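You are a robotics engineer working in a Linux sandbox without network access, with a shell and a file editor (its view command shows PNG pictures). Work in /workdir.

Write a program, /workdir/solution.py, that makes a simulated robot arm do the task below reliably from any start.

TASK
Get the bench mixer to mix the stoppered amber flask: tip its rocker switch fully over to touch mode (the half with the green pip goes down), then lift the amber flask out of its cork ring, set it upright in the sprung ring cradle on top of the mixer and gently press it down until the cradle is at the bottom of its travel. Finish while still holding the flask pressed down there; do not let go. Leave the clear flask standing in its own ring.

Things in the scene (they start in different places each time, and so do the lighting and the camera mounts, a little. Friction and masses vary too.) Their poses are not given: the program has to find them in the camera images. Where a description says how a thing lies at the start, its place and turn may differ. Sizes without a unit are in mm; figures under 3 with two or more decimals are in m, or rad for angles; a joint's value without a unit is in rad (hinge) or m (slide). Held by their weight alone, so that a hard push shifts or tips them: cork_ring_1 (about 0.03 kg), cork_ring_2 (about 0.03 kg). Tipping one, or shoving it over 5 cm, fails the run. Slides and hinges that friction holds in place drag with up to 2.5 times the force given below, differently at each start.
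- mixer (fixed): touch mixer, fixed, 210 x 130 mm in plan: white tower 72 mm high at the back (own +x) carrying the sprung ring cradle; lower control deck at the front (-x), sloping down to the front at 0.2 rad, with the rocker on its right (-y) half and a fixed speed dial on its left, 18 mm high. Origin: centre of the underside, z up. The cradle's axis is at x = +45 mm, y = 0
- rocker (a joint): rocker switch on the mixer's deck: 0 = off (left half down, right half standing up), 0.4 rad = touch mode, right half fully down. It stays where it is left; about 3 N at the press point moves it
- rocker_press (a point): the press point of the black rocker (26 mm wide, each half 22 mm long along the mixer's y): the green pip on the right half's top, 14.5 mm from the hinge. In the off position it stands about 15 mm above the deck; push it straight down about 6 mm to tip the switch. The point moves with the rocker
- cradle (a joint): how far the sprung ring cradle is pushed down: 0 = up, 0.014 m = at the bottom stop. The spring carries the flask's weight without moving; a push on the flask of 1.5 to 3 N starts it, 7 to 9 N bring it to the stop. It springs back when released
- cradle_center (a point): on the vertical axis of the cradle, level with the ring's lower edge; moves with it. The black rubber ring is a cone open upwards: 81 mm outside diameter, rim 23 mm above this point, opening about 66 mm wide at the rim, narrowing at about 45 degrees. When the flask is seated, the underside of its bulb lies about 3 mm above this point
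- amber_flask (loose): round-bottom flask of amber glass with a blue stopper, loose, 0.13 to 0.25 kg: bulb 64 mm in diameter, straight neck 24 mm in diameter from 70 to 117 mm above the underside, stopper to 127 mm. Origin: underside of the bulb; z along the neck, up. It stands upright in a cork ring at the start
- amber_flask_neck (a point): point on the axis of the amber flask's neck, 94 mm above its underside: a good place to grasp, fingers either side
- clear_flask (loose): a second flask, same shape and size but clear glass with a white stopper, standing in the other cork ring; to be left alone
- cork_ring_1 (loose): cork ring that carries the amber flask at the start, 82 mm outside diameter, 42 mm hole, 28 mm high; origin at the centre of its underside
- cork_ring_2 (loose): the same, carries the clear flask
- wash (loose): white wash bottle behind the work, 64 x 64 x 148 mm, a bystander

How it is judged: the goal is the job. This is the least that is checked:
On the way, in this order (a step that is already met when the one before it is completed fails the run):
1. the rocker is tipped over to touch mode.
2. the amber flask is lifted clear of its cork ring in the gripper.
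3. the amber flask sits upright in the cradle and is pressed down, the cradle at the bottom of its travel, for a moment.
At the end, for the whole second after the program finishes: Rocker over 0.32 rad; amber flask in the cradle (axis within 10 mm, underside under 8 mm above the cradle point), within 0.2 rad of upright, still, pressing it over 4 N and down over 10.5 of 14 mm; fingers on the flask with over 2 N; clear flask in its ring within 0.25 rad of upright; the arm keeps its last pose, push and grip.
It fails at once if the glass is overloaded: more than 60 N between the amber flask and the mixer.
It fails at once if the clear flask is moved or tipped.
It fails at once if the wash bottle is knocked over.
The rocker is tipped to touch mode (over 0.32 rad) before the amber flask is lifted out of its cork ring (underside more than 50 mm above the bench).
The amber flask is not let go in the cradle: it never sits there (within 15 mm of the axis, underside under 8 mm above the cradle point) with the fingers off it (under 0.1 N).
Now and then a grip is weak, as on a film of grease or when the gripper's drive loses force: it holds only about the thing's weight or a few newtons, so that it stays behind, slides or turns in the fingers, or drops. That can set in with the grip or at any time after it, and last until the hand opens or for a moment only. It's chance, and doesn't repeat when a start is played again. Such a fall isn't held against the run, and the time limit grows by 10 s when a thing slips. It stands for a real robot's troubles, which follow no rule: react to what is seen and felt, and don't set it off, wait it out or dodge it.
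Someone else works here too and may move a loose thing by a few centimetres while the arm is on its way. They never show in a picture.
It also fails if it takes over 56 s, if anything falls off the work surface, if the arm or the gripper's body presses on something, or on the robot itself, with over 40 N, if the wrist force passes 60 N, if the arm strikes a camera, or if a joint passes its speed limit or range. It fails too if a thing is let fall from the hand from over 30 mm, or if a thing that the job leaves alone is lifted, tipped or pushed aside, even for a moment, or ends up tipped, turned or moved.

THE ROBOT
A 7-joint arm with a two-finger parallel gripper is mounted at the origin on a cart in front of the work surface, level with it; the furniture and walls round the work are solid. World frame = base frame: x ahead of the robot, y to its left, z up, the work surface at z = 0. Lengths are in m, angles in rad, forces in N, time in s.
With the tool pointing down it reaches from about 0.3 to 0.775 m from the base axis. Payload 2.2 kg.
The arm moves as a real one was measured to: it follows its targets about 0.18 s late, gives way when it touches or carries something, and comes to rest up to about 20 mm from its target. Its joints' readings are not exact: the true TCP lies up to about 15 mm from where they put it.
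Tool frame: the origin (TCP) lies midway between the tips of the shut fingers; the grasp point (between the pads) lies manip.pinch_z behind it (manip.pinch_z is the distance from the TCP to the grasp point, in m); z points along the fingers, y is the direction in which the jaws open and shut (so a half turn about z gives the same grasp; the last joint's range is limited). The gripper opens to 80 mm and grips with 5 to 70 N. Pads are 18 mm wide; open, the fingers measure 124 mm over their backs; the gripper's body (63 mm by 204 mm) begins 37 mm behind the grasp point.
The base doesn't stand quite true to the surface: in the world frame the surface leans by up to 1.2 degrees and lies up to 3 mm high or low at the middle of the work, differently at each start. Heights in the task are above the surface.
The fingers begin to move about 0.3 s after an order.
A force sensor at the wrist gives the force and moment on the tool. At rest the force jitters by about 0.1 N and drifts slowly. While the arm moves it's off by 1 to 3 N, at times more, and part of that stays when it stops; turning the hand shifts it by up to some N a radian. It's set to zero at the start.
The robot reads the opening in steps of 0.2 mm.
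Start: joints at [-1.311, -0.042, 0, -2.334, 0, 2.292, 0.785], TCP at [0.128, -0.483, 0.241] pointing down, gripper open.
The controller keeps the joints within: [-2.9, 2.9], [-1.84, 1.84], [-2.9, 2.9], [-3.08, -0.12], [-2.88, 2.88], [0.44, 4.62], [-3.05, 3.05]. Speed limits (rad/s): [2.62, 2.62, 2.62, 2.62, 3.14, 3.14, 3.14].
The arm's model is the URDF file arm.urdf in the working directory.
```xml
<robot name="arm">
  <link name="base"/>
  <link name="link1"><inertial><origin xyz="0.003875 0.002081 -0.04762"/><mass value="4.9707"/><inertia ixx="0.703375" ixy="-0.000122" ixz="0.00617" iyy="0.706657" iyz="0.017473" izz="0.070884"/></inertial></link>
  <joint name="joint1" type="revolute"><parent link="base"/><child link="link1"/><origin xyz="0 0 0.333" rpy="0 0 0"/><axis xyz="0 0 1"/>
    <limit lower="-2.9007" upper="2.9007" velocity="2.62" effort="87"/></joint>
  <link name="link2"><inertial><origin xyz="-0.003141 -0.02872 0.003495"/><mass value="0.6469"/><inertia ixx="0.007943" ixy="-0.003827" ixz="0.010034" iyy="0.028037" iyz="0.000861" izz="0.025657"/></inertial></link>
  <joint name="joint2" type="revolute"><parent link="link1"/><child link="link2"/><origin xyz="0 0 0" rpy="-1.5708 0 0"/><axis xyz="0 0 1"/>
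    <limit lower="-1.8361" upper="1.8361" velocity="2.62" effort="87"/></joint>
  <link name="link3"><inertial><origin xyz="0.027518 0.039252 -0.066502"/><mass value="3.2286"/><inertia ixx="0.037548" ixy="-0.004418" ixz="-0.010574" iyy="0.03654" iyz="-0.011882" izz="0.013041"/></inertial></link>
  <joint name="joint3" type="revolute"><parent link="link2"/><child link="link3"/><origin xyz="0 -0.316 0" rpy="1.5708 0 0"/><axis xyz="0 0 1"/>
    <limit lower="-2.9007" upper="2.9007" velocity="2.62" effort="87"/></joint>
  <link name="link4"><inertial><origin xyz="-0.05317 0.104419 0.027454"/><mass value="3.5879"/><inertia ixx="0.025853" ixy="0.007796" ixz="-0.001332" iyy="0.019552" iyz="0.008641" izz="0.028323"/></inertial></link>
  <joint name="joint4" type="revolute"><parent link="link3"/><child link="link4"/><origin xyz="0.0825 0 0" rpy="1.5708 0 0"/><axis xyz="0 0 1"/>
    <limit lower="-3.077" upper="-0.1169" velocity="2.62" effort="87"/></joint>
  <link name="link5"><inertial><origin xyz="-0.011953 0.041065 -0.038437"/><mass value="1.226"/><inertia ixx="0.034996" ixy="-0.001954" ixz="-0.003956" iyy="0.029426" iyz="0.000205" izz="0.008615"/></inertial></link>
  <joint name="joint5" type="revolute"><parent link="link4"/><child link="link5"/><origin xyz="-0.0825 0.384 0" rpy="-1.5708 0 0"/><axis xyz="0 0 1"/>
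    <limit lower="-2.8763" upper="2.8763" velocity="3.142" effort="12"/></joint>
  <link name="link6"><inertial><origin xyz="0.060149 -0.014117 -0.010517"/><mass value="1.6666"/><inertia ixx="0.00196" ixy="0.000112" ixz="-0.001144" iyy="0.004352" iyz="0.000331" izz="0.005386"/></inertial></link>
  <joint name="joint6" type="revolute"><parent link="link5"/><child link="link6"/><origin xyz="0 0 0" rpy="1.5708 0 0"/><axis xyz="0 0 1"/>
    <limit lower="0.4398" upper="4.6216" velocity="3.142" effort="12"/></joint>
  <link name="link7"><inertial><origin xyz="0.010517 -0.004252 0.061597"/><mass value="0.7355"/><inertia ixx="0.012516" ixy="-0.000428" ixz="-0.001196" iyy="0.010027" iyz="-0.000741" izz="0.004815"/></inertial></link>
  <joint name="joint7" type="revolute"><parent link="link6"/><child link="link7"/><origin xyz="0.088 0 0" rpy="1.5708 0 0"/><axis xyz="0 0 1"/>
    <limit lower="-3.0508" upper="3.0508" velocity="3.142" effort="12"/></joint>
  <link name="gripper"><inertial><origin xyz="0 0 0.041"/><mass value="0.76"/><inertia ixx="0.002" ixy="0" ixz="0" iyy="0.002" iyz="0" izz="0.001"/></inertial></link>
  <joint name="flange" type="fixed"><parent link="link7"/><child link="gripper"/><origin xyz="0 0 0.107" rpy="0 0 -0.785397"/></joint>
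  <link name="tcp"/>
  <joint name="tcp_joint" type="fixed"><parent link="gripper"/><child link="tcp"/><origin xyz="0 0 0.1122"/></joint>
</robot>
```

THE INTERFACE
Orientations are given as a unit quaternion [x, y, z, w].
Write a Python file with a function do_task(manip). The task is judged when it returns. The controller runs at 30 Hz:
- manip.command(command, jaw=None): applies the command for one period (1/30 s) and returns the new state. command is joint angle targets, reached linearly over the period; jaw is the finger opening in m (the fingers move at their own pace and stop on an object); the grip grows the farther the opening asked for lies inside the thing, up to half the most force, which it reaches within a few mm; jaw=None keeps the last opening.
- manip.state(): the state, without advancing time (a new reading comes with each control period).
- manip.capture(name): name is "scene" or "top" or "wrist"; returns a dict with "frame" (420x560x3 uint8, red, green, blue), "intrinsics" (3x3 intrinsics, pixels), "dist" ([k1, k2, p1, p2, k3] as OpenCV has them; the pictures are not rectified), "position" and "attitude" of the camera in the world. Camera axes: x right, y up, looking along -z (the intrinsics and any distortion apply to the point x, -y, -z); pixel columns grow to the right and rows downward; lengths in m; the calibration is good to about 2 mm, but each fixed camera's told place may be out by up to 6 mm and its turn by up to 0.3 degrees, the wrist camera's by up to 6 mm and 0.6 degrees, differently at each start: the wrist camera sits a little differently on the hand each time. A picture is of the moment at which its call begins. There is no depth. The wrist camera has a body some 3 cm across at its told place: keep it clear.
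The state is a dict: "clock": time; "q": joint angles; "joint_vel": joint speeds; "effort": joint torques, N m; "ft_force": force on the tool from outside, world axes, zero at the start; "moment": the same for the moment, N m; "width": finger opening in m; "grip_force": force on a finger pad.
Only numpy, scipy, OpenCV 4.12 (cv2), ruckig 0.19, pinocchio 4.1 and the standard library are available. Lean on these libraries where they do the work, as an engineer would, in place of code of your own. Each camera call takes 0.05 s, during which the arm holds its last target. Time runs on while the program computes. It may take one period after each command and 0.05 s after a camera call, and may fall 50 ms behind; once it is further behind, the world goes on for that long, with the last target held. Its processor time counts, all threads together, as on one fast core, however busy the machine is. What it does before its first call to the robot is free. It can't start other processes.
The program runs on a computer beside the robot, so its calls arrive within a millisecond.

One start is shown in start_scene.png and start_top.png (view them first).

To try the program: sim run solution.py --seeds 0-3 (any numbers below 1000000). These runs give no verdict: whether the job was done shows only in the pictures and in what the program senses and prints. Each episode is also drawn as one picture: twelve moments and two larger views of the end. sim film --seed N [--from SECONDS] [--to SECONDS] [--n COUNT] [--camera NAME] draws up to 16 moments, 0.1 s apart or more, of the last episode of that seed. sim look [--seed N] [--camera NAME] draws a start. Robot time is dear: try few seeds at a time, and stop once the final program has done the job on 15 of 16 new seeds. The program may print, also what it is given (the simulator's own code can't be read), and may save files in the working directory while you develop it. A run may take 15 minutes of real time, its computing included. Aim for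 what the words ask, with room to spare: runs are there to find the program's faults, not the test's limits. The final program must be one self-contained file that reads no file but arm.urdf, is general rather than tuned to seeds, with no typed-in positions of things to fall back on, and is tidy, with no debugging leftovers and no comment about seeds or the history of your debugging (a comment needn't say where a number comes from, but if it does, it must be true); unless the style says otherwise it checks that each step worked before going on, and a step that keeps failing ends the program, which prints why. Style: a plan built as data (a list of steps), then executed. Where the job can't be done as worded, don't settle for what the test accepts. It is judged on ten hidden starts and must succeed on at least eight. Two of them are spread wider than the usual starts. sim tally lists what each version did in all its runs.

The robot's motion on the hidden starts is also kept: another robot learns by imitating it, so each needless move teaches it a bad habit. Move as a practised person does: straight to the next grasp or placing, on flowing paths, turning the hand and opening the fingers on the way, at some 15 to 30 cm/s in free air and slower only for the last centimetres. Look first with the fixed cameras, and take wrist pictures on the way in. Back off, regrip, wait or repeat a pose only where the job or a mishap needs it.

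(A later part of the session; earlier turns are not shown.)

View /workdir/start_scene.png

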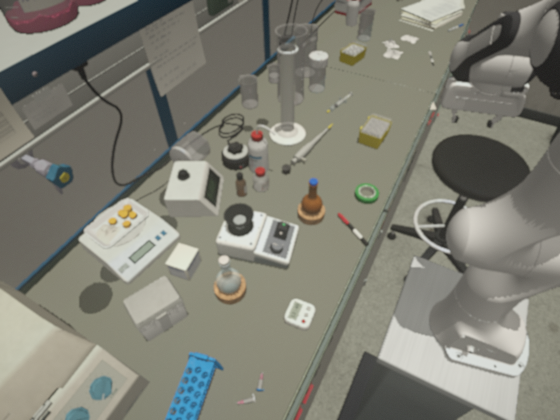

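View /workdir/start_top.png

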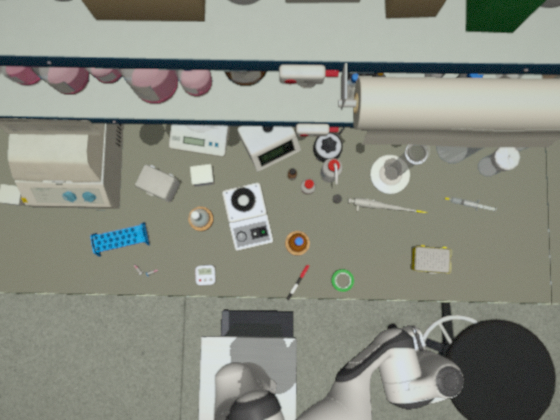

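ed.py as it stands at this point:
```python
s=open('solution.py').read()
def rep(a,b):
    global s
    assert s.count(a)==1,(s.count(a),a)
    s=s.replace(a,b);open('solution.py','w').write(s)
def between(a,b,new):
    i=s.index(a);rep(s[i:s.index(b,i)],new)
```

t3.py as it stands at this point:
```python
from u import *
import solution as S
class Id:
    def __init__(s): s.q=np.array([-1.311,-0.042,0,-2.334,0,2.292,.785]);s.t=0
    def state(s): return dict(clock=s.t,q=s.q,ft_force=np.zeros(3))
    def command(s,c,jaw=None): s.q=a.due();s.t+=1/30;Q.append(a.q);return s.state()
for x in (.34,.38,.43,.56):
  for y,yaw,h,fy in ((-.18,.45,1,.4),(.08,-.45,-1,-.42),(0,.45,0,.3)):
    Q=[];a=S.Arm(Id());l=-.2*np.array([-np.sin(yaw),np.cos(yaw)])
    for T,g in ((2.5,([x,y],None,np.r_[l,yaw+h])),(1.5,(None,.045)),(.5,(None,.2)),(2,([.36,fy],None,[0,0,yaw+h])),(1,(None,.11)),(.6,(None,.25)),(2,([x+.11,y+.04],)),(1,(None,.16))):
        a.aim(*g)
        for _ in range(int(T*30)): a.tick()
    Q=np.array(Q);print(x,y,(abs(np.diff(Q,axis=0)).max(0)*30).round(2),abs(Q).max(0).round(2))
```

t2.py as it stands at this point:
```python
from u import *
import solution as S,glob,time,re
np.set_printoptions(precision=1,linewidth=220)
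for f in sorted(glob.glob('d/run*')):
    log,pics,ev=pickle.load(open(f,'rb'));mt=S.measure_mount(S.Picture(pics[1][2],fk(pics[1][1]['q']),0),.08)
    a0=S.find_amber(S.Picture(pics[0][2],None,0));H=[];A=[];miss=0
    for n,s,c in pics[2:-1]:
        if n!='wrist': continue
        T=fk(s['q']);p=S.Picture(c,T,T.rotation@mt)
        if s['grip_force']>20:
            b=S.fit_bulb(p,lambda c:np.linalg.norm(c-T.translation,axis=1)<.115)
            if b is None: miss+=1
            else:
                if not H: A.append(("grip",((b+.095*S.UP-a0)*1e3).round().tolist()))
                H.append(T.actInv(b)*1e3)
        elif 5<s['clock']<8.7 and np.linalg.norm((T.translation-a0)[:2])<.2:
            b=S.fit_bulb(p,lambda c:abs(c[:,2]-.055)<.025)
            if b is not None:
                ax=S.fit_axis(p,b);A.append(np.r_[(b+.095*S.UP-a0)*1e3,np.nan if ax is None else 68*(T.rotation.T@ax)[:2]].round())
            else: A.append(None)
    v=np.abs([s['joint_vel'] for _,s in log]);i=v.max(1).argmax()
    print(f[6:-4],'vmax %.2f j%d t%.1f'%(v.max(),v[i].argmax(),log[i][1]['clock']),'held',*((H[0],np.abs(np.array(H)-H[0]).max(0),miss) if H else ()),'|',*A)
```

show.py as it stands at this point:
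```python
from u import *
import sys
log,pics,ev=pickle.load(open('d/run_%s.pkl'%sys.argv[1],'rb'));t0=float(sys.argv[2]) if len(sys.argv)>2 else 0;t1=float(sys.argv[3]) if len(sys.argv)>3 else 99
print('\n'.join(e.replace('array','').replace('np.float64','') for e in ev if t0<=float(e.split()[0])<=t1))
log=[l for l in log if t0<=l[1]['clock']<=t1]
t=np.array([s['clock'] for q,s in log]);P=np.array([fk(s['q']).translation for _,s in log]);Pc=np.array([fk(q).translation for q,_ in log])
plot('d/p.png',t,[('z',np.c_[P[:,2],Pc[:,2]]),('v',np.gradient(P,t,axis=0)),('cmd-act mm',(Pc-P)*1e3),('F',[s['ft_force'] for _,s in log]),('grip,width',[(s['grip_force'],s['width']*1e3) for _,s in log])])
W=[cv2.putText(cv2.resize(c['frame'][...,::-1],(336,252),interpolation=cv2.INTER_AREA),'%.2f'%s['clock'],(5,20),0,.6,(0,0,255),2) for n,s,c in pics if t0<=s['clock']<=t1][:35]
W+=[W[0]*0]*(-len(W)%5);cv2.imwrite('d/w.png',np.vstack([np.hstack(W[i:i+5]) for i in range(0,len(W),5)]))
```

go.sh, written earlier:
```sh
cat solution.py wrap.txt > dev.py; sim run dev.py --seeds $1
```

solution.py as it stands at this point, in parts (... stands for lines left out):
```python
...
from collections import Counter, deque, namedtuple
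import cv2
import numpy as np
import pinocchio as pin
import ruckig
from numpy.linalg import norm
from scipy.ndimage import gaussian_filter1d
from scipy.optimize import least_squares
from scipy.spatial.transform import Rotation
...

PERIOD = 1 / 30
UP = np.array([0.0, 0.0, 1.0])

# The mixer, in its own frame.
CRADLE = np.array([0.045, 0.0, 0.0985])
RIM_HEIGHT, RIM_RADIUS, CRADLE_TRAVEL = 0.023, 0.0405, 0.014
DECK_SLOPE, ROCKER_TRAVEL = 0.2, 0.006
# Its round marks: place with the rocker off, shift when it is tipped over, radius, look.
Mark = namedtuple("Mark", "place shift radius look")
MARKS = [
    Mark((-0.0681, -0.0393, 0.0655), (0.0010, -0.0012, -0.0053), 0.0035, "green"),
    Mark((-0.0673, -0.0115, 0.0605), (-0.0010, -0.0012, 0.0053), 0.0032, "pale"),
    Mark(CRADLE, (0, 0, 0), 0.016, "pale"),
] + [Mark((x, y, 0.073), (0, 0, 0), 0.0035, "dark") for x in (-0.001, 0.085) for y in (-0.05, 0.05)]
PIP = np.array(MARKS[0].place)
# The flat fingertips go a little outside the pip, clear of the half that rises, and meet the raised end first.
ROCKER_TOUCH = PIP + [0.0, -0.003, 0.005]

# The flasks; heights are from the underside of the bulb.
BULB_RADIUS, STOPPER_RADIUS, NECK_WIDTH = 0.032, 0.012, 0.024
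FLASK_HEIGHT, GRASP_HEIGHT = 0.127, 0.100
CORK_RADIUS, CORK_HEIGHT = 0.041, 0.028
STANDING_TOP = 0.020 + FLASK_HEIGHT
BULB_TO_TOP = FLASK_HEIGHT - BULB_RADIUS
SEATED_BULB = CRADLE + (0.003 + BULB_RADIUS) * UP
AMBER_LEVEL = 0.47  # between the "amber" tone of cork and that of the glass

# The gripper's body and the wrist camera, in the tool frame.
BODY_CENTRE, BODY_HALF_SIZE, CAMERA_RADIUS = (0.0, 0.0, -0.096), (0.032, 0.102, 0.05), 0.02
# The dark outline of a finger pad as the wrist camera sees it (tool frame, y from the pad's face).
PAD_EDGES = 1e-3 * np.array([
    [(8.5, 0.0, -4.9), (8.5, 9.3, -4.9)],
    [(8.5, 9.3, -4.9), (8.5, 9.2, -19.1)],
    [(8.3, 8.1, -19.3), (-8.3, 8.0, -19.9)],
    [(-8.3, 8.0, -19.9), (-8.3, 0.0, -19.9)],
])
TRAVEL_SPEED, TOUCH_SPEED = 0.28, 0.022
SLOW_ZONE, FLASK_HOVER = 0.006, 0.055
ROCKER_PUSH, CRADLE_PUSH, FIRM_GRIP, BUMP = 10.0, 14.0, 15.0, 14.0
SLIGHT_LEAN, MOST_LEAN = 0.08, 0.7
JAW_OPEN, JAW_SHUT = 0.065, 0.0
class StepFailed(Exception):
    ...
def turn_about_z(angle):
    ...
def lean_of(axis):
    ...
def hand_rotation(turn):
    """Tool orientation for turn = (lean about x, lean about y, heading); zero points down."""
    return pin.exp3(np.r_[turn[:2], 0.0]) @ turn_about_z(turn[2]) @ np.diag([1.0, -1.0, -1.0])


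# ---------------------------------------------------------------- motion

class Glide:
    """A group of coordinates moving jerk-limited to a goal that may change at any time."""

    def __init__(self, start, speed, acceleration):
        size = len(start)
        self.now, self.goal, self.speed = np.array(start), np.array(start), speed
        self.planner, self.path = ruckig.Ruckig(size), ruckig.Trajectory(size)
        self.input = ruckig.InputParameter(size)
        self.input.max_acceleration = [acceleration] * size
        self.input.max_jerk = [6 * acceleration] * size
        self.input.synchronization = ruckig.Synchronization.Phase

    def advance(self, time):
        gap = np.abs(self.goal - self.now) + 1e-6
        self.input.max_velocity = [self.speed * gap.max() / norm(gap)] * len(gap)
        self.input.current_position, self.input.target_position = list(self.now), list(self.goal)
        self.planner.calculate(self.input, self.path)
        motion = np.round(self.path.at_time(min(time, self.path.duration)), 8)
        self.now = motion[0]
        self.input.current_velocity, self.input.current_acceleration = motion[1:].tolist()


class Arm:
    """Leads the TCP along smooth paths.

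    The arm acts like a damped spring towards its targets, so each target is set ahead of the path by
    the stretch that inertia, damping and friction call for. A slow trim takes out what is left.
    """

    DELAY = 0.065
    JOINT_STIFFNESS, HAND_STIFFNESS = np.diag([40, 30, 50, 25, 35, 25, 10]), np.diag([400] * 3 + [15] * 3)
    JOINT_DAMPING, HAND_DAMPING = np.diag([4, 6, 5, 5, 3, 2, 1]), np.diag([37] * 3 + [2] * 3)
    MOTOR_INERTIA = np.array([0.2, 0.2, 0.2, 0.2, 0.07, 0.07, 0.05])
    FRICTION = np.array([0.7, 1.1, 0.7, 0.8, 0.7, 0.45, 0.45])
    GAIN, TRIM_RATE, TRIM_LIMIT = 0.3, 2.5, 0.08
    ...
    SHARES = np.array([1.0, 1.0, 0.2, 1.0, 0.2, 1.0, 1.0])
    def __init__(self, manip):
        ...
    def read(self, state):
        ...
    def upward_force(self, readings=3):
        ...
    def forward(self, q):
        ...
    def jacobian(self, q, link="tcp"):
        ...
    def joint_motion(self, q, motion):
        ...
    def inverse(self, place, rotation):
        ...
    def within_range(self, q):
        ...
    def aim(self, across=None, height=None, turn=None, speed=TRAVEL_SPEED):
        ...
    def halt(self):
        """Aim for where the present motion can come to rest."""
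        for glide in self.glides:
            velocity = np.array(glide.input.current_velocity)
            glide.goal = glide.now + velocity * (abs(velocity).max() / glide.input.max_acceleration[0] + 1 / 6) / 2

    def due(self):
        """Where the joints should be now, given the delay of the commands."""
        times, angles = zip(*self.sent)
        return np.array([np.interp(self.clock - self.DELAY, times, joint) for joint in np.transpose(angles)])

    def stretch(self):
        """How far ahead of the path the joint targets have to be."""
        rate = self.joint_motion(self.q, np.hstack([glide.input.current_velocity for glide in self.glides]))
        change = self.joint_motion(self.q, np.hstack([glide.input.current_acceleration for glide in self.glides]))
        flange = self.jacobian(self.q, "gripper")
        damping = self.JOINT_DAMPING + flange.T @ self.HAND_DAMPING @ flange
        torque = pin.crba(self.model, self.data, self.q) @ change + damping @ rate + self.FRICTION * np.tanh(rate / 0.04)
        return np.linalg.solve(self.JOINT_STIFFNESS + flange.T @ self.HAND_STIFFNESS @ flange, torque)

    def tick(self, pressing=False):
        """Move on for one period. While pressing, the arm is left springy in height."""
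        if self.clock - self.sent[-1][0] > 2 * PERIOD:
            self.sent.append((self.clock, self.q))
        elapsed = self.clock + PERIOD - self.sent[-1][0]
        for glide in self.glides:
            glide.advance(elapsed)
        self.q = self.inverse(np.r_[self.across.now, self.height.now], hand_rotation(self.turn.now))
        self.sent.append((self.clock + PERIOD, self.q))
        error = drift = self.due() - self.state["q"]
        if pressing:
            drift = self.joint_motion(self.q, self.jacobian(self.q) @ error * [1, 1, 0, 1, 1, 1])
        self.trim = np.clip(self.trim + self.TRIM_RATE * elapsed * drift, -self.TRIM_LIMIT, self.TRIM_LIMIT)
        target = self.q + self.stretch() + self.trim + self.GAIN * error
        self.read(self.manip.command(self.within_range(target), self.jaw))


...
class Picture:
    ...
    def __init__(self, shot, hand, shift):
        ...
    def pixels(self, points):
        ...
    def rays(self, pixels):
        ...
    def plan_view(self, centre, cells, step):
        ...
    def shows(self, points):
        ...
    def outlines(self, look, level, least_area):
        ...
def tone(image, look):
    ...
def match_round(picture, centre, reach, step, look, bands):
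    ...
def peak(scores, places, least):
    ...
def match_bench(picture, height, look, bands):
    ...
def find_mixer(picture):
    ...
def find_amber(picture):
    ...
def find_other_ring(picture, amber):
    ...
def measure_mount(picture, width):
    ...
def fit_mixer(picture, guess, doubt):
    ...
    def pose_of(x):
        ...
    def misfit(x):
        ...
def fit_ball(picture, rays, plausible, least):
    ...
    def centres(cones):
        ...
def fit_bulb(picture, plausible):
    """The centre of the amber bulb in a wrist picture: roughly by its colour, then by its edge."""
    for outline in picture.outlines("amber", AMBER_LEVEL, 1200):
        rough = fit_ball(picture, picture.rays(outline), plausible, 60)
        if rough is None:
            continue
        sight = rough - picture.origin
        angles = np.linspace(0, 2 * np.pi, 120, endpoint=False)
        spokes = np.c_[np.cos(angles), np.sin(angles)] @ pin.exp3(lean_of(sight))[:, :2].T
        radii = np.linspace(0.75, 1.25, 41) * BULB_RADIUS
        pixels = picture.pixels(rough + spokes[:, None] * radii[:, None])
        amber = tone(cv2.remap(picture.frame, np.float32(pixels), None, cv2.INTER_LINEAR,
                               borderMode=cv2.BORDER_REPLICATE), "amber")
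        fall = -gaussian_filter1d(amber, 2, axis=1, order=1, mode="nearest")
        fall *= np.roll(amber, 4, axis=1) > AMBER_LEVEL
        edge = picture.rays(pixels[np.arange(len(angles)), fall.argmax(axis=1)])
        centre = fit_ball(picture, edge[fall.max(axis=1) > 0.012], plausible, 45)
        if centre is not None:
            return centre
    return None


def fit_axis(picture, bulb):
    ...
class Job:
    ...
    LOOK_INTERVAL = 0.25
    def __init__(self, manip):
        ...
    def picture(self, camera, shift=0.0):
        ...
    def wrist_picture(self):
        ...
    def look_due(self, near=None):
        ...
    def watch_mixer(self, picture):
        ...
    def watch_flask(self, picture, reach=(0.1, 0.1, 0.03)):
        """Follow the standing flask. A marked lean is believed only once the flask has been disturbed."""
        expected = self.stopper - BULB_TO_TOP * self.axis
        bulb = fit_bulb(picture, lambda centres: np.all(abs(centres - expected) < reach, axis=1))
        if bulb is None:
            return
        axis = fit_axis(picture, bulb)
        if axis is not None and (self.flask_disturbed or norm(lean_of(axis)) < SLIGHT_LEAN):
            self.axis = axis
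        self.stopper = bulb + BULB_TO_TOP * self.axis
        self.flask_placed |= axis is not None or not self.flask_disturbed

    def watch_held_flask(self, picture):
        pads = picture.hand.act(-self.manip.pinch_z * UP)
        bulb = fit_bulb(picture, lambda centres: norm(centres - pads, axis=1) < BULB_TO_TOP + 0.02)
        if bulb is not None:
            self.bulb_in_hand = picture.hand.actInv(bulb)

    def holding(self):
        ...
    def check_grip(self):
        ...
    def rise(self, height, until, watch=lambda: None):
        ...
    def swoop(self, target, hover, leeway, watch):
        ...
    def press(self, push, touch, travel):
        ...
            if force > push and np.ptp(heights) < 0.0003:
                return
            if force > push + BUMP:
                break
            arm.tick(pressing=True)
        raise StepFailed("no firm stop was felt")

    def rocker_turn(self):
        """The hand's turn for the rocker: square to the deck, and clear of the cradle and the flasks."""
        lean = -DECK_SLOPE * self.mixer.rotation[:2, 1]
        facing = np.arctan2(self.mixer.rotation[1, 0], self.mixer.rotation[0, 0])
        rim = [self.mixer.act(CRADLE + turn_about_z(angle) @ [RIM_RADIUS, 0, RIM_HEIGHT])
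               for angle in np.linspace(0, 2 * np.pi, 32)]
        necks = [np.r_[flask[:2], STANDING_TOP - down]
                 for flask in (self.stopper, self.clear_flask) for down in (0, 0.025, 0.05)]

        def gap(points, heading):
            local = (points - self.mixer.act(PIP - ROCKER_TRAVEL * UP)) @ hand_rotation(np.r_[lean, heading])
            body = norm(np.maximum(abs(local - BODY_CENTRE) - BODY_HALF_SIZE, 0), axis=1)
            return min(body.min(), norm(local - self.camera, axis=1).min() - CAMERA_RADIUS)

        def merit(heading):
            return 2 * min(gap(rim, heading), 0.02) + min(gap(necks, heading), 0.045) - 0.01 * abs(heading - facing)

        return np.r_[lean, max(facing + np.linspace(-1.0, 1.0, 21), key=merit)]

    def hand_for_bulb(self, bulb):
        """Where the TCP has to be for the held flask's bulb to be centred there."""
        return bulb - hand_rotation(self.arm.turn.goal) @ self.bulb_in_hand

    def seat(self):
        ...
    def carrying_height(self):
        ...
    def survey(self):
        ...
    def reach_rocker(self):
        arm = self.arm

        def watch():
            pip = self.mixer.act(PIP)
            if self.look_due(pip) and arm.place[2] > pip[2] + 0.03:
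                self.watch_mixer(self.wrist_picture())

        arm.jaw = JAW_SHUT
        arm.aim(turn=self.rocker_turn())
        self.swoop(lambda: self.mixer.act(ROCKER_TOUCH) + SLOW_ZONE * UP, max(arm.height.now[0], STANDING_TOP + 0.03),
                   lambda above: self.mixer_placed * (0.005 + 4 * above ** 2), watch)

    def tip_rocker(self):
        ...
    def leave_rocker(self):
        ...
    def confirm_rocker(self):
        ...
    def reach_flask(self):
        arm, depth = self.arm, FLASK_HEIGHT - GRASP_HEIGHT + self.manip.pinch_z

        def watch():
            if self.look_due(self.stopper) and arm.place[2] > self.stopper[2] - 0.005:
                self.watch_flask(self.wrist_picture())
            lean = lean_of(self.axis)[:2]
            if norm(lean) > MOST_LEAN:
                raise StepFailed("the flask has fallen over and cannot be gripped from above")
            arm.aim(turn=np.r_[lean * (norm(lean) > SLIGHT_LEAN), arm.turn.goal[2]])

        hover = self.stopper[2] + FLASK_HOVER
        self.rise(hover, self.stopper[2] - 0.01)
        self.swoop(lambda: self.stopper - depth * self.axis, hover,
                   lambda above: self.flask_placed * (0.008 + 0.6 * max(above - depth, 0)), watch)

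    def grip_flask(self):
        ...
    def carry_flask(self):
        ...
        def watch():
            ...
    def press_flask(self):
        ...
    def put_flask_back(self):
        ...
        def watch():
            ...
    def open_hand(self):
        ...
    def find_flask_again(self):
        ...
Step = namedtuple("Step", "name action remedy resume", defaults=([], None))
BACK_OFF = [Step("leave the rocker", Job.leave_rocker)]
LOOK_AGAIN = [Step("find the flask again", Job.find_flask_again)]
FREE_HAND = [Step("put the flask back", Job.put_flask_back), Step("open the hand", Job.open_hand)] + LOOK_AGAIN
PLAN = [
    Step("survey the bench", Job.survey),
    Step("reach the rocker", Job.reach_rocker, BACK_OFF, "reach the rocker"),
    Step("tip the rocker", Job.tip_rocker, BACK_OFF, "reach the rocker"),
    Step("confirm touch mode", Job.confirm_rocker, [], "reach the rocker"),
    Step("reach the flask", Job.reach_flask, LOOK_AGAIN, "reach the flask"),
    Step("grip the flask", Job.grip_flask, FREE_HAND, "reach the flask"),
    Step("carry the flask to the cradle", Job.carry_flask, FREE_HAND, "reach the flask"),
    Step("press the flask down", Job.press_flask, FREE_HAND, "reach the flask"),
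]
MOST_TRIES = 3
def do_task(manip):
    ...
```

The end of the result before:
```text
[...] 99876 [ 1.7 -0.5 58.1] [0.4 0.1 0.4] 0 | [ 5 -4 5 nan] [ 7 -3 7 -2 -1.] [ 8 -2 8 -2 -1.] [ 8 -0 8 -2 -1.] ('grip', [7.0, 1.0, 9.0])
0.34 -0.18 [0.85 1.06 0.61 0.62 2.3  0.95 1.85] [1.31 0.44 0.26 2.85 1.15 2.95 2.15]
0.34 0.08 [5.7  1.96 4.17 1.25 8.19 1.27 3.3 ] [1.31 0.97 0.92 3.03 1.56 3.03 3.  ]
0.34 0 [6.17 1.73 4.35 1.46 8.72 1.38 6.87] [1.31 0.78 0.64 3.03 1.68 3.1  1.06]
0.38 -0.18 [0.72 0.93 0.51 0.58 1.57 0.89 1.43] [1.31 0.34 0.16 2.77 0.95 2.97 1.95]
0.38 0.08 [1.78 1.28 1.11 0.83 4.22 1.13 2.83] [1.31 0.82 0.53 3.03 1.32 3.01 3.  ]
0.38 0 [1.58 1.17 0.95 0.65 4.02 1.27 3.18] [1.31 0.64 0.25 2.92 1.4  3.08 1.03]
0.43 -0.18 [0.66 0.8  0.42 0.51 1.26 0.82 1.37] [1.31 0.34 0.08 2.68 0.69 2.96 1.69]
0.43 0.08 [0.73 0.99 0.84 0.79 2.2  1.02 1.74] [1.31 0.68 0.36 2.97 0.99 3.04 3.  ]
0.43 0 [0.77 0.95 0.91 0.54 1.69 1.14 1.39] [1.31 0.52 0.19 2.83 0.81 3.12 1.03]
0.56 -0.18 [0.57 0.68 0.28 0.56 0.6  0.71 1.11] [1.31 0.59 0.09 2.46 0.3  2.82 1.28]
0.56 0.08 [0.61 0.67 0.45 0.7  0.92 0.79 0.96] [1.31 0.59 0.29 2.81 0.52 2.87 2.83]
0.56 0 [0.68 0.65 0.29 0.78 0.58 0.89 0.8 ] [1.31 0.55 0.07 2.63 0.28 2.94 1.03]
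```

```bash
cd /workdir; python3 - <<'E'
from ed import *
rep('        fall *= np.roll(amber, 4, axis=1) > AMBER_LEVEL\n','        fall *= np.roll(amber, 4, axis=1) > 0.62 * np.median(amber[:, 0])\n')
rep('''    def rocker_turn(self):
        """The hand's turn for the rocker: square to the deck, and clear of the cradle and the flasks."""
        lean = -DECK_SLOPE * self.mixer.rotation[:2, 1]
''','''    def rocker_heading(self):
        """The hand's heading at the rocker that keeps body and camera clear of the cradle and the flasks."""
''')
rep('hand_rotation(np.r_[lean, heading])','hand_rotation([0.0, 0.0, heading])')
rep('np.r_[lean, max(facing + np.linspace(-1.0, 1.0, 21), key=merit)]','max(facing + np.linspace(-1.0, 1.0, 21), key=merit)')
rep('turn=self.rocker_turn()','turn=[0.0, 0.0, self.rocker_heading()]')
rep('2 * min(gap(rim, heading), 0.02)','3 * min(gap(rim, heading), 0.015)')
rep('(0.032, 0.102, 0.05), 0.02','(0.032, 0.102, 0.05), 0.018')
rep('DECK_SLOPE, ROCKER_TRAVEL = 0.2, 0.006','ROCKER_TRAVEL = 0.006')
between('# The flat fingertips','\n\n# The flasks','''# The flat fingertips touch with their edge, so they go a little downhill of the pip and away from the hinge.
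ROCKER_TOUCH = PIP + [-0.002, -0.003, 0.005]''')
rep('''            arm.aim(turn=np.r_[lean * (norm(lean) > SLIGHT_LEAN), arm.turn.goal[2]])
''','''            arm.aim(turn=np.r_[lean * (norm(lean) > SLIGHT_LEAN), heading])
''')
rep('''GRASP_HEIGHT + self.manip.pinch_z
''','''GRASP_HEIGHT + self.manip.pinch_z
        # Any heading grips the round neck, so the hand turns only as far as the last joint's range asks.
        bearing = np.arctan2(self.stopper[1], self.stopper[0])
        heading = np.clip(arm.turn.goal[2], bearing - 1.8, bearing + 2.2)
''')
between('    def stretch','        flange =','''    def path_rates(self):
        """The joint speeds and accelerations that the glides ask for."""
        return (self.joint_motion(self.q, np.hstack([glide.input.current_velocity for glide in self.glides])),
                self.joint_motion(self.q, np.hstack([glide.input.current_acceleration for glide in self.glides])))

    def stretch(self, pace):
        """How far ahead of the path the joint targets have to be."""
        rate, change = self.path_rates()
        rate, change = pace * rate, pace ** 2 * change
''')
rep('''        for glide in self.glides:
            glide.advance(elapsed)
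''','''        pace = self.JOINT_SPEED / max(self.JOINT_SPEED, *abs(self.path_rates()[0]))
        for glide in self.glides:
            glide.advance(pace * elapsed)
''')
rep('self.stretch()','self.stretch(pace)');rep('    DELAY = 0.065','    DELAY, JOINT_SPEED = 0.065, 1.6')
rep('0.08, 0.7\n','0.08, 0.6\n')
E
sed -i 's/l=-.2\*/l=0*/' t3.py; python3 t3.py; python3 t2.py | sed 's/vmax.*held//; s/\. / /g; s/  */ /g'
```

```text
0.34 -0.18 [0.78 0.91 0.04 0.62 0.06 0.95 1.29] [1.31 0.43 0.06 2.85 0.03 2.95 1.15]
0.34 0.08 [0.93 1.04 0.12 0.67 0.27 1.08 0.94] [1.31 0.78 0.08 2.97 0.05 3.01 2.51]
0.34 0 [0.87 1.07 0.07 0.63 0.15 1.11 0.78] [1.31 0.69 0.07 2.92 0.03 3.02 1.05]
0.38 -0.18 [0.72 0.82 0.03 0.58 0.06 0.86 1.3 ] [1.31 0.34 0.07 2.77 0.03 2.9  1.11]
0.38 0.08 [0.85 0.91 0.09 0.62 0.2  0.94 0.86] [1.31 0.67 0.08 2.9  0.05 2.95 2.49]
0.38 0 [0.8  0.93 0.05 0.59 0.11 0.97 0.76] [1.31 0.58 0.07 2.84 0.03 2.96 1.05]
0.43 -0.18 [0.66 0.73 0.03 0.51 0.07 0.76 1.3 ] [1.31 0.33 0.08 2.68 0.04 2.83 1.06]
0.43 0.08 [0.78 0.78 0.07 0.57 0.14 0.82 0.79] [1.31 0.55 0.07 2.82 0.05 2.87 2.47]
0.43 0 [0.74 0.79 0.04 0.53 0.09 0.84 0.73] [1.31 0.47 0.07 2.76 0.03 2.89 1.05]
0.56 -0.18 [0.57 0.68 0.02 0.56 0.07 0.59 1.05] [1.31 0.59 0.08 2.46 0.04 2.62 0.97]
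0.56 0.08 [0.67 0.67 0.04 0.57 0.06 0.62 0.82] [1.31 0.57 0.06 2.66 0.05 2.66 2.44]
0.56 0 [0.65 0.64 0.02 0.78 0.07 0.67 0.69] [1.31 0.55 0.07 2.6  0.03 2.67 1.05]
13854 [-0.2 0.6 57.4] [0.2 0.4 0.4] 0 | None [10 -9 5 nan] [ 9 -11 3 3 1.] [ 8 -11 4 1 -2.] [ 7 -10 4 1 -2.] ('grip', [7.0, -9.0, 4.0])
19128 [ 1 -1.2 57.7] [0 0 0.1] 0 | [ 11 -10 3 6 -1.] [ 9 -11 3 -2 0.] [ 8 -11 2 -1 0.] ('grip', [8.0, -9.0, 2.0])
21670 [ 2 1 56.] [0.8 0.8 2.3] 0 | [ 7 -2 2 nan] [ 7 -2 -0 nan] [ 8 -2 0 -1 -2.] [10 -1 3 -0 -0.] [10 -0 3 2 3.] ('grip', [9.0, 1.0, 4.0])
21817 [ 0.5 -0.2 54.1] [0.8 0.2 0.6] 0 | [ 2 -4 2 nan] [ 2 -4 -0 0 -2.] [ 3 -3 5 -0 -1.] [ 3 -3 3 -0 -1.] ('grip', [2.0, -3.0, 3.0])
30135 [ 1.3 0.9 58.3] [0.5 0.2 0.4] 0 | [10 -8 3 nan] [10 -7 3 -3 -1.] [11 -7 5 -3 -0.] [10 -7 3 -3 0.] ('grip', [9.0, -6.0, 4.0])
38347 [-0.1 -0.5 55.6] [0.8 0.1 0.4] 0 | [ 5 -9 10 nan] [ 2 -10 9 0 -1.] [ 1 -10 8 -0 -1.] [ -0 -10 7 -1 -2.] ('grip', [0.0, -8.0, 8.0])
40438 [ 0.3 0.4 55.7] [1 1.1 2.5] 0 | [12 1 4 nan] [13 3 4 -2 -1.] [14 2 6 -2 -0.] [13 3 5 -2 -0.] ('grip', [12.0, 4.0, 6.0])
43757 [ 1.9 0.6 56.2] [0.3 0.3 0.4] 0 | [17 -5 7 nan] [18 -4 9 -2 -1.] [18 -3 10 -2 -1.] [17 -3 11 -2 -1.] ('grip', [16.0, -2.0, 10.0])
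49372 [-0.2 1.7 56.6] [2.3 1.3 1.6] 0 | None [ 3 -16 10 nan] [ 1 -19 10 3 -2.] [ -1 -20 8 -1 -2.] [ -2 -20 7 -1 -3.] [ -2 -18 8 -1 -2.] ('grip', [-2.0, -17.0, 8.0])
49710 [-0.5 -0.4 57.1] [0.4 0.1 0.2] 0 | None [ 4 -11 7 nan] [ 3 -13 6 -0 -0.] [ 2 -14 5 -1 -1.] [ 1 -13 4 -2 -1.] ('grip', [1.0, -11.0, 6.0])
52483 [ 0.8 1.1 56.3] [0.4 0.3 0.5] 0 | None None [ 11 -17 7 nan] [ 11 -18 7 nan] [ 9 -19 5 1 -2.] [ 9 -19 5 1 -2.] [ 9 -18 5 1 -2.] ('grip', [9.0, -17.0, 6.0])
65998 [ 1.4 -1.6 55.5] [0.7 0.4 0.2] 0 | [ 9 -0 0 nan] [10 -3 6 nan] [10 -8 8 -3 1.] [ 10 -10 8 -3 1.] [ 9 -9 7 -3 1.] ('grip', [8.0, -8.0, 9.0])
69074 [-0.5 -0.5 58.2] [0.1 0 0.3] 0 | [11 -3 8 nan] [12 -0 6 nan] [13 0 8 -0 -0.] [13 1 9 -1 0.] [13 1 8 -1 0.] ('grip', [11.0, 1.0, 8.0])
69636 [ 4.3 0 55 ] [0.4 0.1 0.4] 0 | [ 10 -14 12 nan] [ 10 -16 10 nan] [ 9 -21 8 nan] [ 8 -21 10 -2 -1.] [ 6 -20 7 -2 -2.] [ 6 -18 7 3 -3.] ('grip', [6.0, -18.0, 8.0])
6966 [ 0.8 0.9 56.6] [0.8 0.4 1.1] 2 | [ 8 -6 11 nan] [ 6 -7 10 -1 -2.] [ 4 -7 9 -1 -2.] [ 4 -7 9 -1 -3.] ('grip', [5.0, -6.0, 9.0])
75526 [-1.6 -0.2 56.9] [0.4 0.4 1.9] 0 | [ 8 -4 10 nan] [ 9 -3 10 -1 1.] [10 -3 10 -1 1.] [ 9 -3 11 -1 1.] ('grip', [8.0, -2.0, 11.0])
86581 | [ 8 6 -2 nan] [10 4 3 nan] [13 0 6 6 10.] [12 -1 4 10 17.]
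89125 [ 0.3 0.8 57.1] [0.4 0.2 0.4] 0 | [ 15 8 -10 nan] [17 6 -9 nan] [19 3 -5 -3 -1.] [21 2 -2 -3 -0.] [20 3 -4 -3 0.] ('grip', [19.0, 3.0, -1.0])
99876 [ 1.7 -0.5 58.1] [0.4 0.1 0.4] 0 | [ 5 -4 5 nan] [ 7 -3 7 -2 -1.] [ 8 -2 8 -2 -1.] [ 8 -0 9 -2 -1.] ('grip', [7.0, 1.0, 9.0])
```

```bash
cd /workdir; python3 - <<'E'
from ed import *
rep('0.127, 0.100','0.127, 0.099')
rep('A marked lean is believed only once the flask has been disturbed.','A marked lean is believed only after a mishap, and from a still camera.')
between('        if axis is not None and (self.flask_disturbed','    def watch_held_flask','''        still = np.abs(self.arm.state["joint_vel"]).max() < 0.2
        believed = axis is not None and (still if self.flask_disturbed else norm(lean_of(axis)) < SLIGHT_LEAN)
        if believed:
            self.axis = axis
        self.stopper = bulb + BULB_TO_TOP * self.axis
        self.flask_placed |= believed or not self.flask_disturbed

''')
E
mkdir -p d/old; mv d/run_* d/old; for s in 15-16 20 9; do sh go.sh $s | grep -v drawn; done; python3 show.py 21817 0 7
```

View /workdir/d/p.png

View /workdir/d/w.png

```text
seed 15: ran (15.72 s, 0.12 s of it while the program computed)
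  peaks (forces smoothed over 0.04 s; joint_speed as a share of its limit): {'wrist_N': 15.64, 'joint_speed': 0.27}
  printed:
    cradle 11.8 mm down, flask 1.0 mm off its axis, leaning 0.01 rad, gripped with 35 N
    Done: holding the amber flask pressed down.
    log 86581 reach_rocker@0.1 tip_rocker@3.8 confirm_rocker@5.1 reach_flask@5.8 grip_flask@7.9 carry_flask@8.7 press_flask@11.3
seed 16: ran (14.95 s)
  peaks (forces smoothed over 0.04 s; joint_speed as a share of its limit): {'wrist_N': 14.89, 'joint_speed': 0.29}
  printed:
    cradle 12.9 mm down, flask 1.1 mm off its axis, leaning 0.02 rad, gripped with 35 N
    Done: holding the amber flask pressed down.
    log 40438 reach_rocker@0.1 tip_rocker@2.6 confirm_rocker@4.3 reach_flask@5.0 grip_flask@7.1 carry_flask@7.9 press_flask@10.3
2 run
seed 20: ran (15.95 s)
  peaks (forces smoothed over 0.04 s; joint_speed as a share of its limit): {'wrist_N': 15.85, 'joint_speed': 0.32}
  printed:
    cradle 14.4 mm down, flask 1.4 mm off its axis, leaning 0.02 rad, gripped with 35 N
    Done: holding the amber flask pressed down.
    log 6966 reach_rocker@0.1 tip_rocker@3.2 confirm_rocker@4.8 reach_flask@5.5 grip_flask@7.7 carry_flask@8.5 press_flask@11.2
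1 run
seed 9: ran (15.45 s, 0.1 s of it while the program computed)
  peaks (forces smoothed over 0.04 s; joint_speed as a share of its limit): {'wrist_N': 15.7, 'joint_speed': 0.26}
  printed:
    cradle 13.0 mm down, flask 0.3 mm off its axis, leaning 0.04 rad, gripped with 35 N
    Done: holding the amber flask pressed down.
    log 21817 reach_rocker@0.1 tip_rocker@3.4 confirm_rocker@4.8 reach_flask@5.8 grip_flask@7.8 carry_flask@8.6 press_flask@11.0
1 run
0.05 find_mixer (([ 0.5199, -0.0573,  0.0655]), ([0.6227, 0.004 , 0.0985]), ([0.   , 0.   , 0.203])) 20ms
0.05 find_amber [0.434  0.2019 0.147 ] 19ms
0.10 find_other_ring [ 0.5139 -0.1623  0.028 ] 11ms
0.15 measure_mount [-0.0004 -0.0021  0.0015] 54ms
0.20 == reach_rocker [ 0.128  -0.4814  0.2396] [0.    0.    0.803]
2.02 fit_mixer None 0ms
2.30 fit_mixer (([ 0.5229, -0.0675,  0.0715]), ([ 0.6256, -0.006 ,  0.1046]), ([ 0.    , -0.0008,  0.2055]), None) 7ms
2.58 fit_mixer (([ 0.5233, -0.0676,  0.0707]), ([ 0.6263, -0.0068,  0.1041]), ([ 0.001 , -0.0033,  0.1991]), (-0.03210352805500851)) 8ms
2.87 fit_mixer (([ 0.5225, -0.0671,  0.0695]), ([ 0.6254, -0.0064,  0.1034]), ([ 0.0016, -0.0069,  0.1986]), (-0.02471394957336797)) 12ms
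3.15 fit_mixer (([ 0.5213, -0.0655,  0.0692]), ([ 0.6244, -0.005 ,  0.1029]), ([ 0.0015, -0.0057,  0.196 ]), None) 5ms
3.35 == tip_rocker [ 0.5224 -0.0682  0.0823] [0.    0.    0.803]
4.85 == confirm_rocker [ 0.522  -0.0701  0.0637] [0.    0.    0.803]
5.63 fit_mixer (([ 0.5215, -0.0654,  0.0716]), ([ 0.6245, -0.0048,  0.1052]), ([ 0.0007, -0.0049,  0.1967]), None) 3ms
5.78 fit_mixer (([ 0.522 , -0.0664,  0.0714]), ([ 0.6248, -0.0054,  0.1054]), ([ 0.0012, -0.0086,  0.2006]), (0.9141381107316666)) 5ms
5.78 == reach_flask [ 0.5173 -0.0698  0.1773] [0.    0.    0.803]
6.60 fit_bulb [0.4348 0.1971 0.0513] 8ms
6.88 fit_bulb [0.436  0.1979 0.0521] 7ms
```

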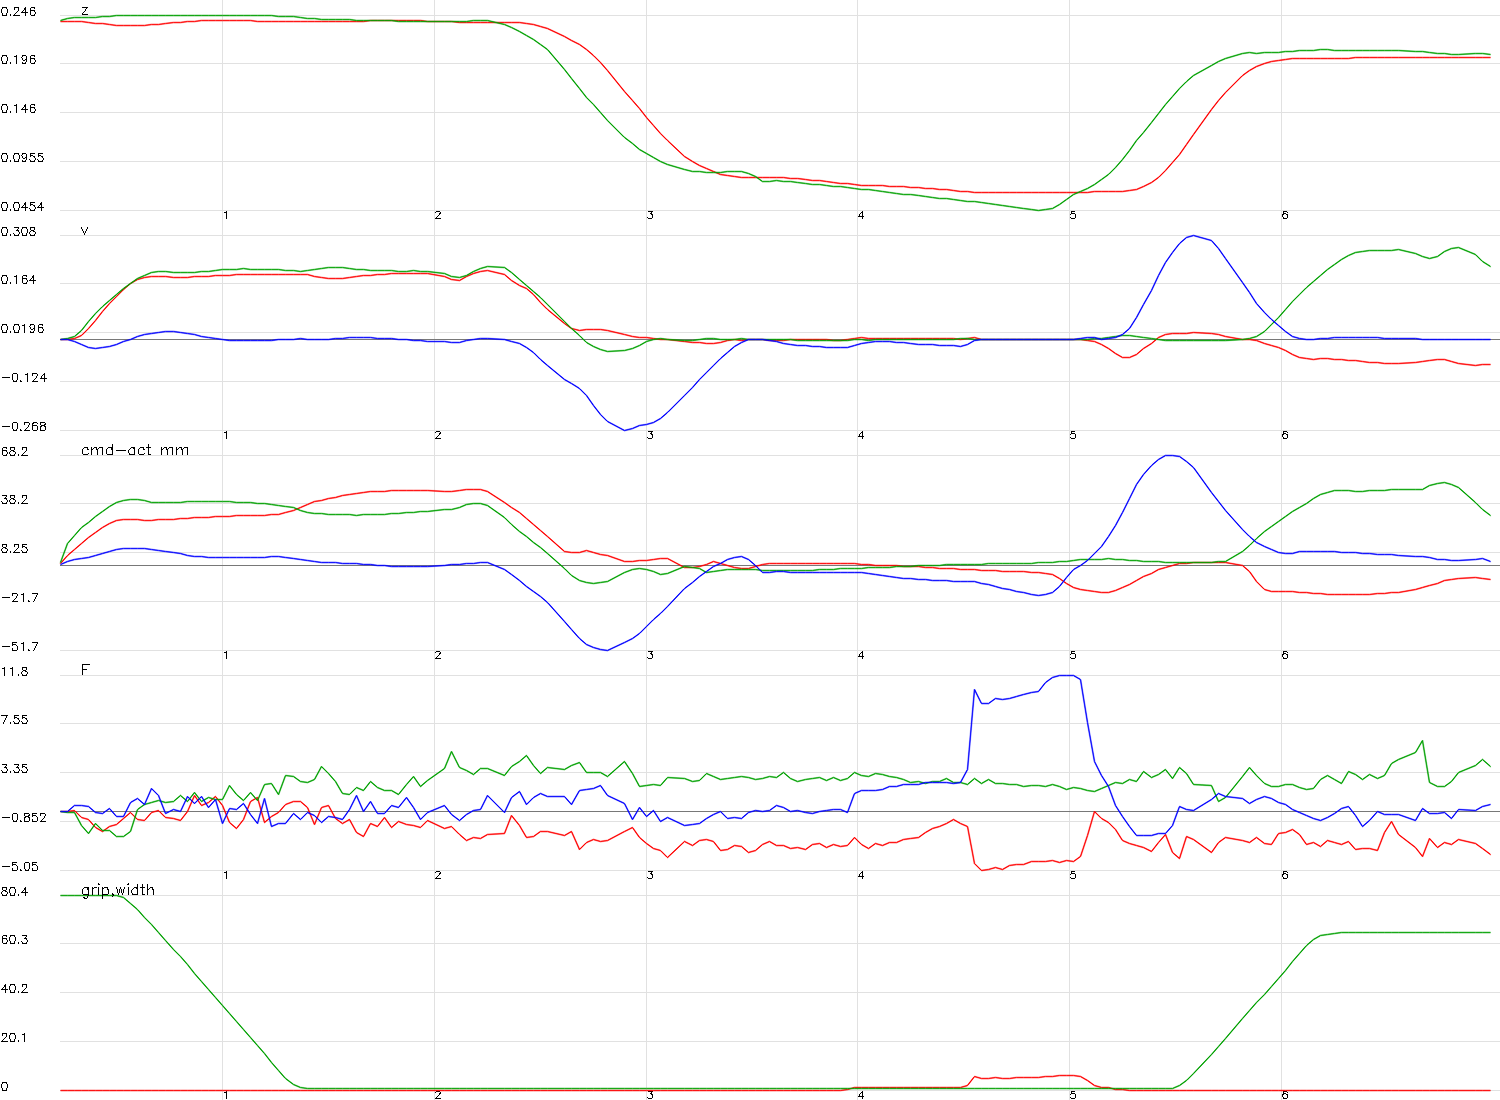

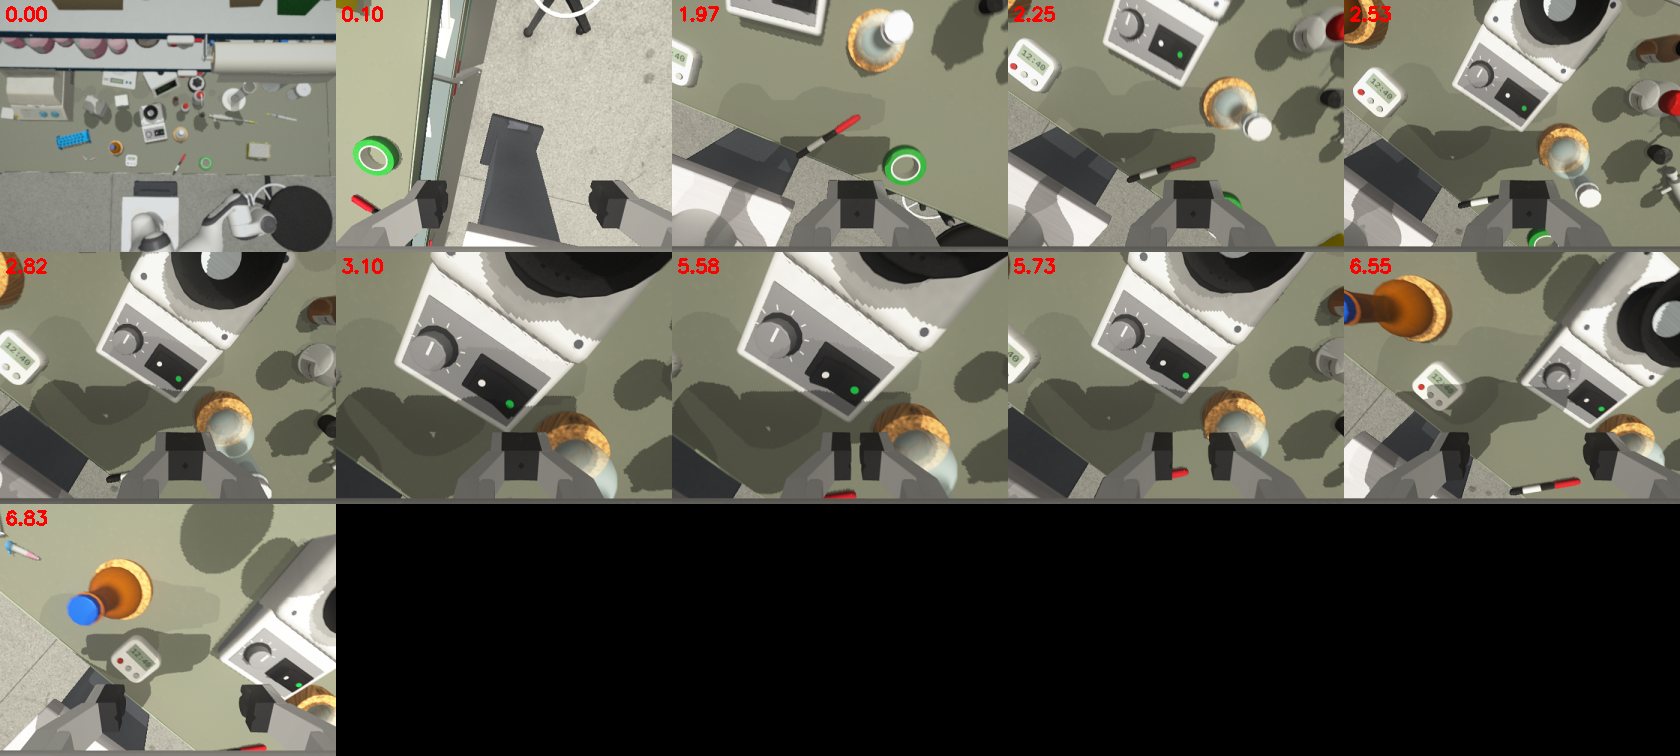

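```bash
cd /workdir; python3 show.py 86581 0 4
cat > inj.txt <<'E'

_cmd=_Rec.command
def _c(s,q,jaw=None):
    st=s.m.state();d=s.__dict__;t=st['clock']
    if t>6 and jaw==0 and 't0' not in d: s.t0=t
    if 't0' in d and jaw and jaw>.05: s.over=1
    s.fake=None
    if 't0' in d and 'over' not in d:
        if MODE==1: jaw=.0246;s.fake=35. if .02<st['width']<.026 else None
        if MODE==2 and t>s.t0+.95: jaw=.033 if t<s.t0+1.4 else 0.
        if MODE==3 and t>s.t0+2.2: s.fake=2.
        if MODE==5 and t>s.t0+2.2: jaw=.0239
    return _f(s,_cmd(s,q,jaw))
def _f(s,st):
    return dict(st,grip_force=s.fake) if getattr(s,'fake',None) else st
_Rec.command=_c;_Rec.state=lambda s:_f(s,s.m.state())
if MODE==4:
    _fa=find_amber
    def find_amber(p): return _fa(p)+[-.035,.035,0]
    _pr=Job.press;_n=[]
    def _p(s,*a):
        _n.append(1)
        if len(_n)>1: _pr(s,*a)
    Job.press=_p
E
for m in 1 2 3 4; do (cat solution.py wrap.txt; echo "MODE=$m"; cat inj.txt) > inj.py; sim run inj.py --seeds $((22+m)); done
```

```text
0.05 find_mixer (([ 0.4821, -0.0058,  0.0655]), ([ 0.6018, -0.0035,  0.0985]), ([ 0.    , -0.    , -0.3154])) 19ms
0.05 find_amber [0.4352 0.2756 0.147 ] 18ms
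0.10 find_other_ring [ 0.4754 -0.1815  0.028 ] 15ms
0.22 measure_mount [-0.0021  0.0054  0.0034] 73ms
0.22 == reach_rocker [ 0.128  -0.4814  0.2395] [ 0.      0.     -0.3154]
2.17 fit_mixer None 5ms
2.45 fit_mixer None 4ms
2.73 fit_mixer (([ 0.4953, -0.0147,  0.07  ]), ([ 0.6143, -0.0129,  0.1055]), ([ 0.0109, -0.0191, -0.3173]), (-0.014176330738498347)) 18ms
3.02 fit_mixer (([ 0.4937, -0.0162,  0.0692]), ([ 0.6128, -0.0144,  0.1045]), ([ 0.0091, -0.0176, -0.3181]), (0.06635825305169211)) 4ms
3.30 fit_mixer (([ 0.4939, -0.0157,  0.0673]), ([ 0.6129, -0.0137,  0.1027]), ([ 0.0083, -0.0193, -0.3163]), (0.05436883570862188)) 6ms
3.58 fit_mixer (([ 0.4932, -0.0141,  0.0668]), ([ 0.6121, -0.0118,  0.1029]), ([ 0.0103, -0.0243, -0.3136]), (0.08067225981338179)) 5ms
3.78 == tip_rocker [ 0.4925 -0.0161  0.0802] [ 0.      0.     -0.3154]
seed 23: ran (18.99 s, 0.11 s of it while the program computed)
  peaks (forces smoothed over 0.04 s; joint_speed as a share of its limit): {'wrist_N': 15.69, 'joint_speed': 0.26}
  printed:
    Could not carry the flask to the cradle: the flask slips in the fingers.
    cradle 12.9 mm down, flask 1.6 mm off its axis, leaning 0.01 rad, gripped with 35 N
    Done: holding the amber flask pressed down.
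    log 59680 reach_rocker@0.2 tip_rocker@3.4 confirm_rocker@5.0 reach_flask@5.8 grip_flask@7.3 carry_flask@8.2 put_flask_back@8.5 open_hand@9.4 find_flask_again@10.0 reach_flask@10.7 grip_flask@11.4 carry_flask@12.2 press_flask@14.4
seed 23 drawn, picture: /workdir/pics/film_31_23.png
1 run
seed 24: ran (18.27 s, 0.06 s of it while the program computed)
  peaks (forces smoothed over 0.04 s; joint_speed as a share of its limit): {'wrist_N': 15.12, 'joint_speed': 0.29}
  printed:
    Could not carry the flask to the cradle: the grip is weak.
    Could not put the flask back: the flask has left the fingers.
    cradle 13.4 mm down, flask 0.7 mm off its axis, leaning 0.03 rad, gripped with 34 N
    Done: holding the amber flask pressed down.
    log 19453 reach_rocker@0.1 tip_rocker@3.3 confirm_rocker@4.7 reach_flask@5.5 grip_flask@7.5 carry_flask@8.4 put_flask_back@8.8 open_hand@9.0 reach_flask@9.5 grip_flask@10.5 carry_flask@11.3 press_flask@13.7
seed 24 drawn, picture: /workdir/pics/film_32_24.png
1 run
seed 25: ran (22.5 s, 0.1 s of it while the program computed)
  peaks (forces smoothed over 0.04 s; joint_speed as a share of its limit): {'wrist_N': 15.62, 'joint_speed': 0.28}
  printed:
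    Could not carry the flask to the cradle: the grip is weak.
    cradle 13.9 mm down, flask 1.8 mm off its axis, leaning 0.02 rad, gripped with 35 N
    Done: holding the amber flask pressed down.
    log 31441 reach_rocker@0.1 tip_rocker@3.3 confirm_rocker@4.8 reach_flask@5.6 grip_flask@7.4 carry_flask@8.2 put_flask_back@9.7 open_hand@12.2 find_flask_again@12.9 reach_flask@13.8 grip_flask@14.6 carry_flask@15.4 press_flask@17.9
seed 25 drawn, picture: /workdir/pics/film_33_25.png
1 run
seed 26: ran (17.87 s, 0.05 s of it while the program computed)
  peaks (forces smoothed over 0.04 s; joint_speed as a share of its limit): {'wrist_N': 15.13, 'joint_speed': 0.28}
  printed:
    Could not confirm touch mode: the rocker is not seen to be over.
    cradle 12.2 mm down, flask 0.5 mm off its axis, leaning 0.03 rad, gripped with 31 N
    Done: holding the amber flask pressed down.
    log 94571 reach_rocker@0.1 confirm_rocker@3.3 reach_rocker@4.8 tip_rocker@5.8 confirm_rocker@7.1 reach_flask@7.9 grip_flask@10.1 carry_flask@10.9 press_flask@13.2
seed 26 drawn, picture: /workdir/pics/film_34_26.png
1 run
```

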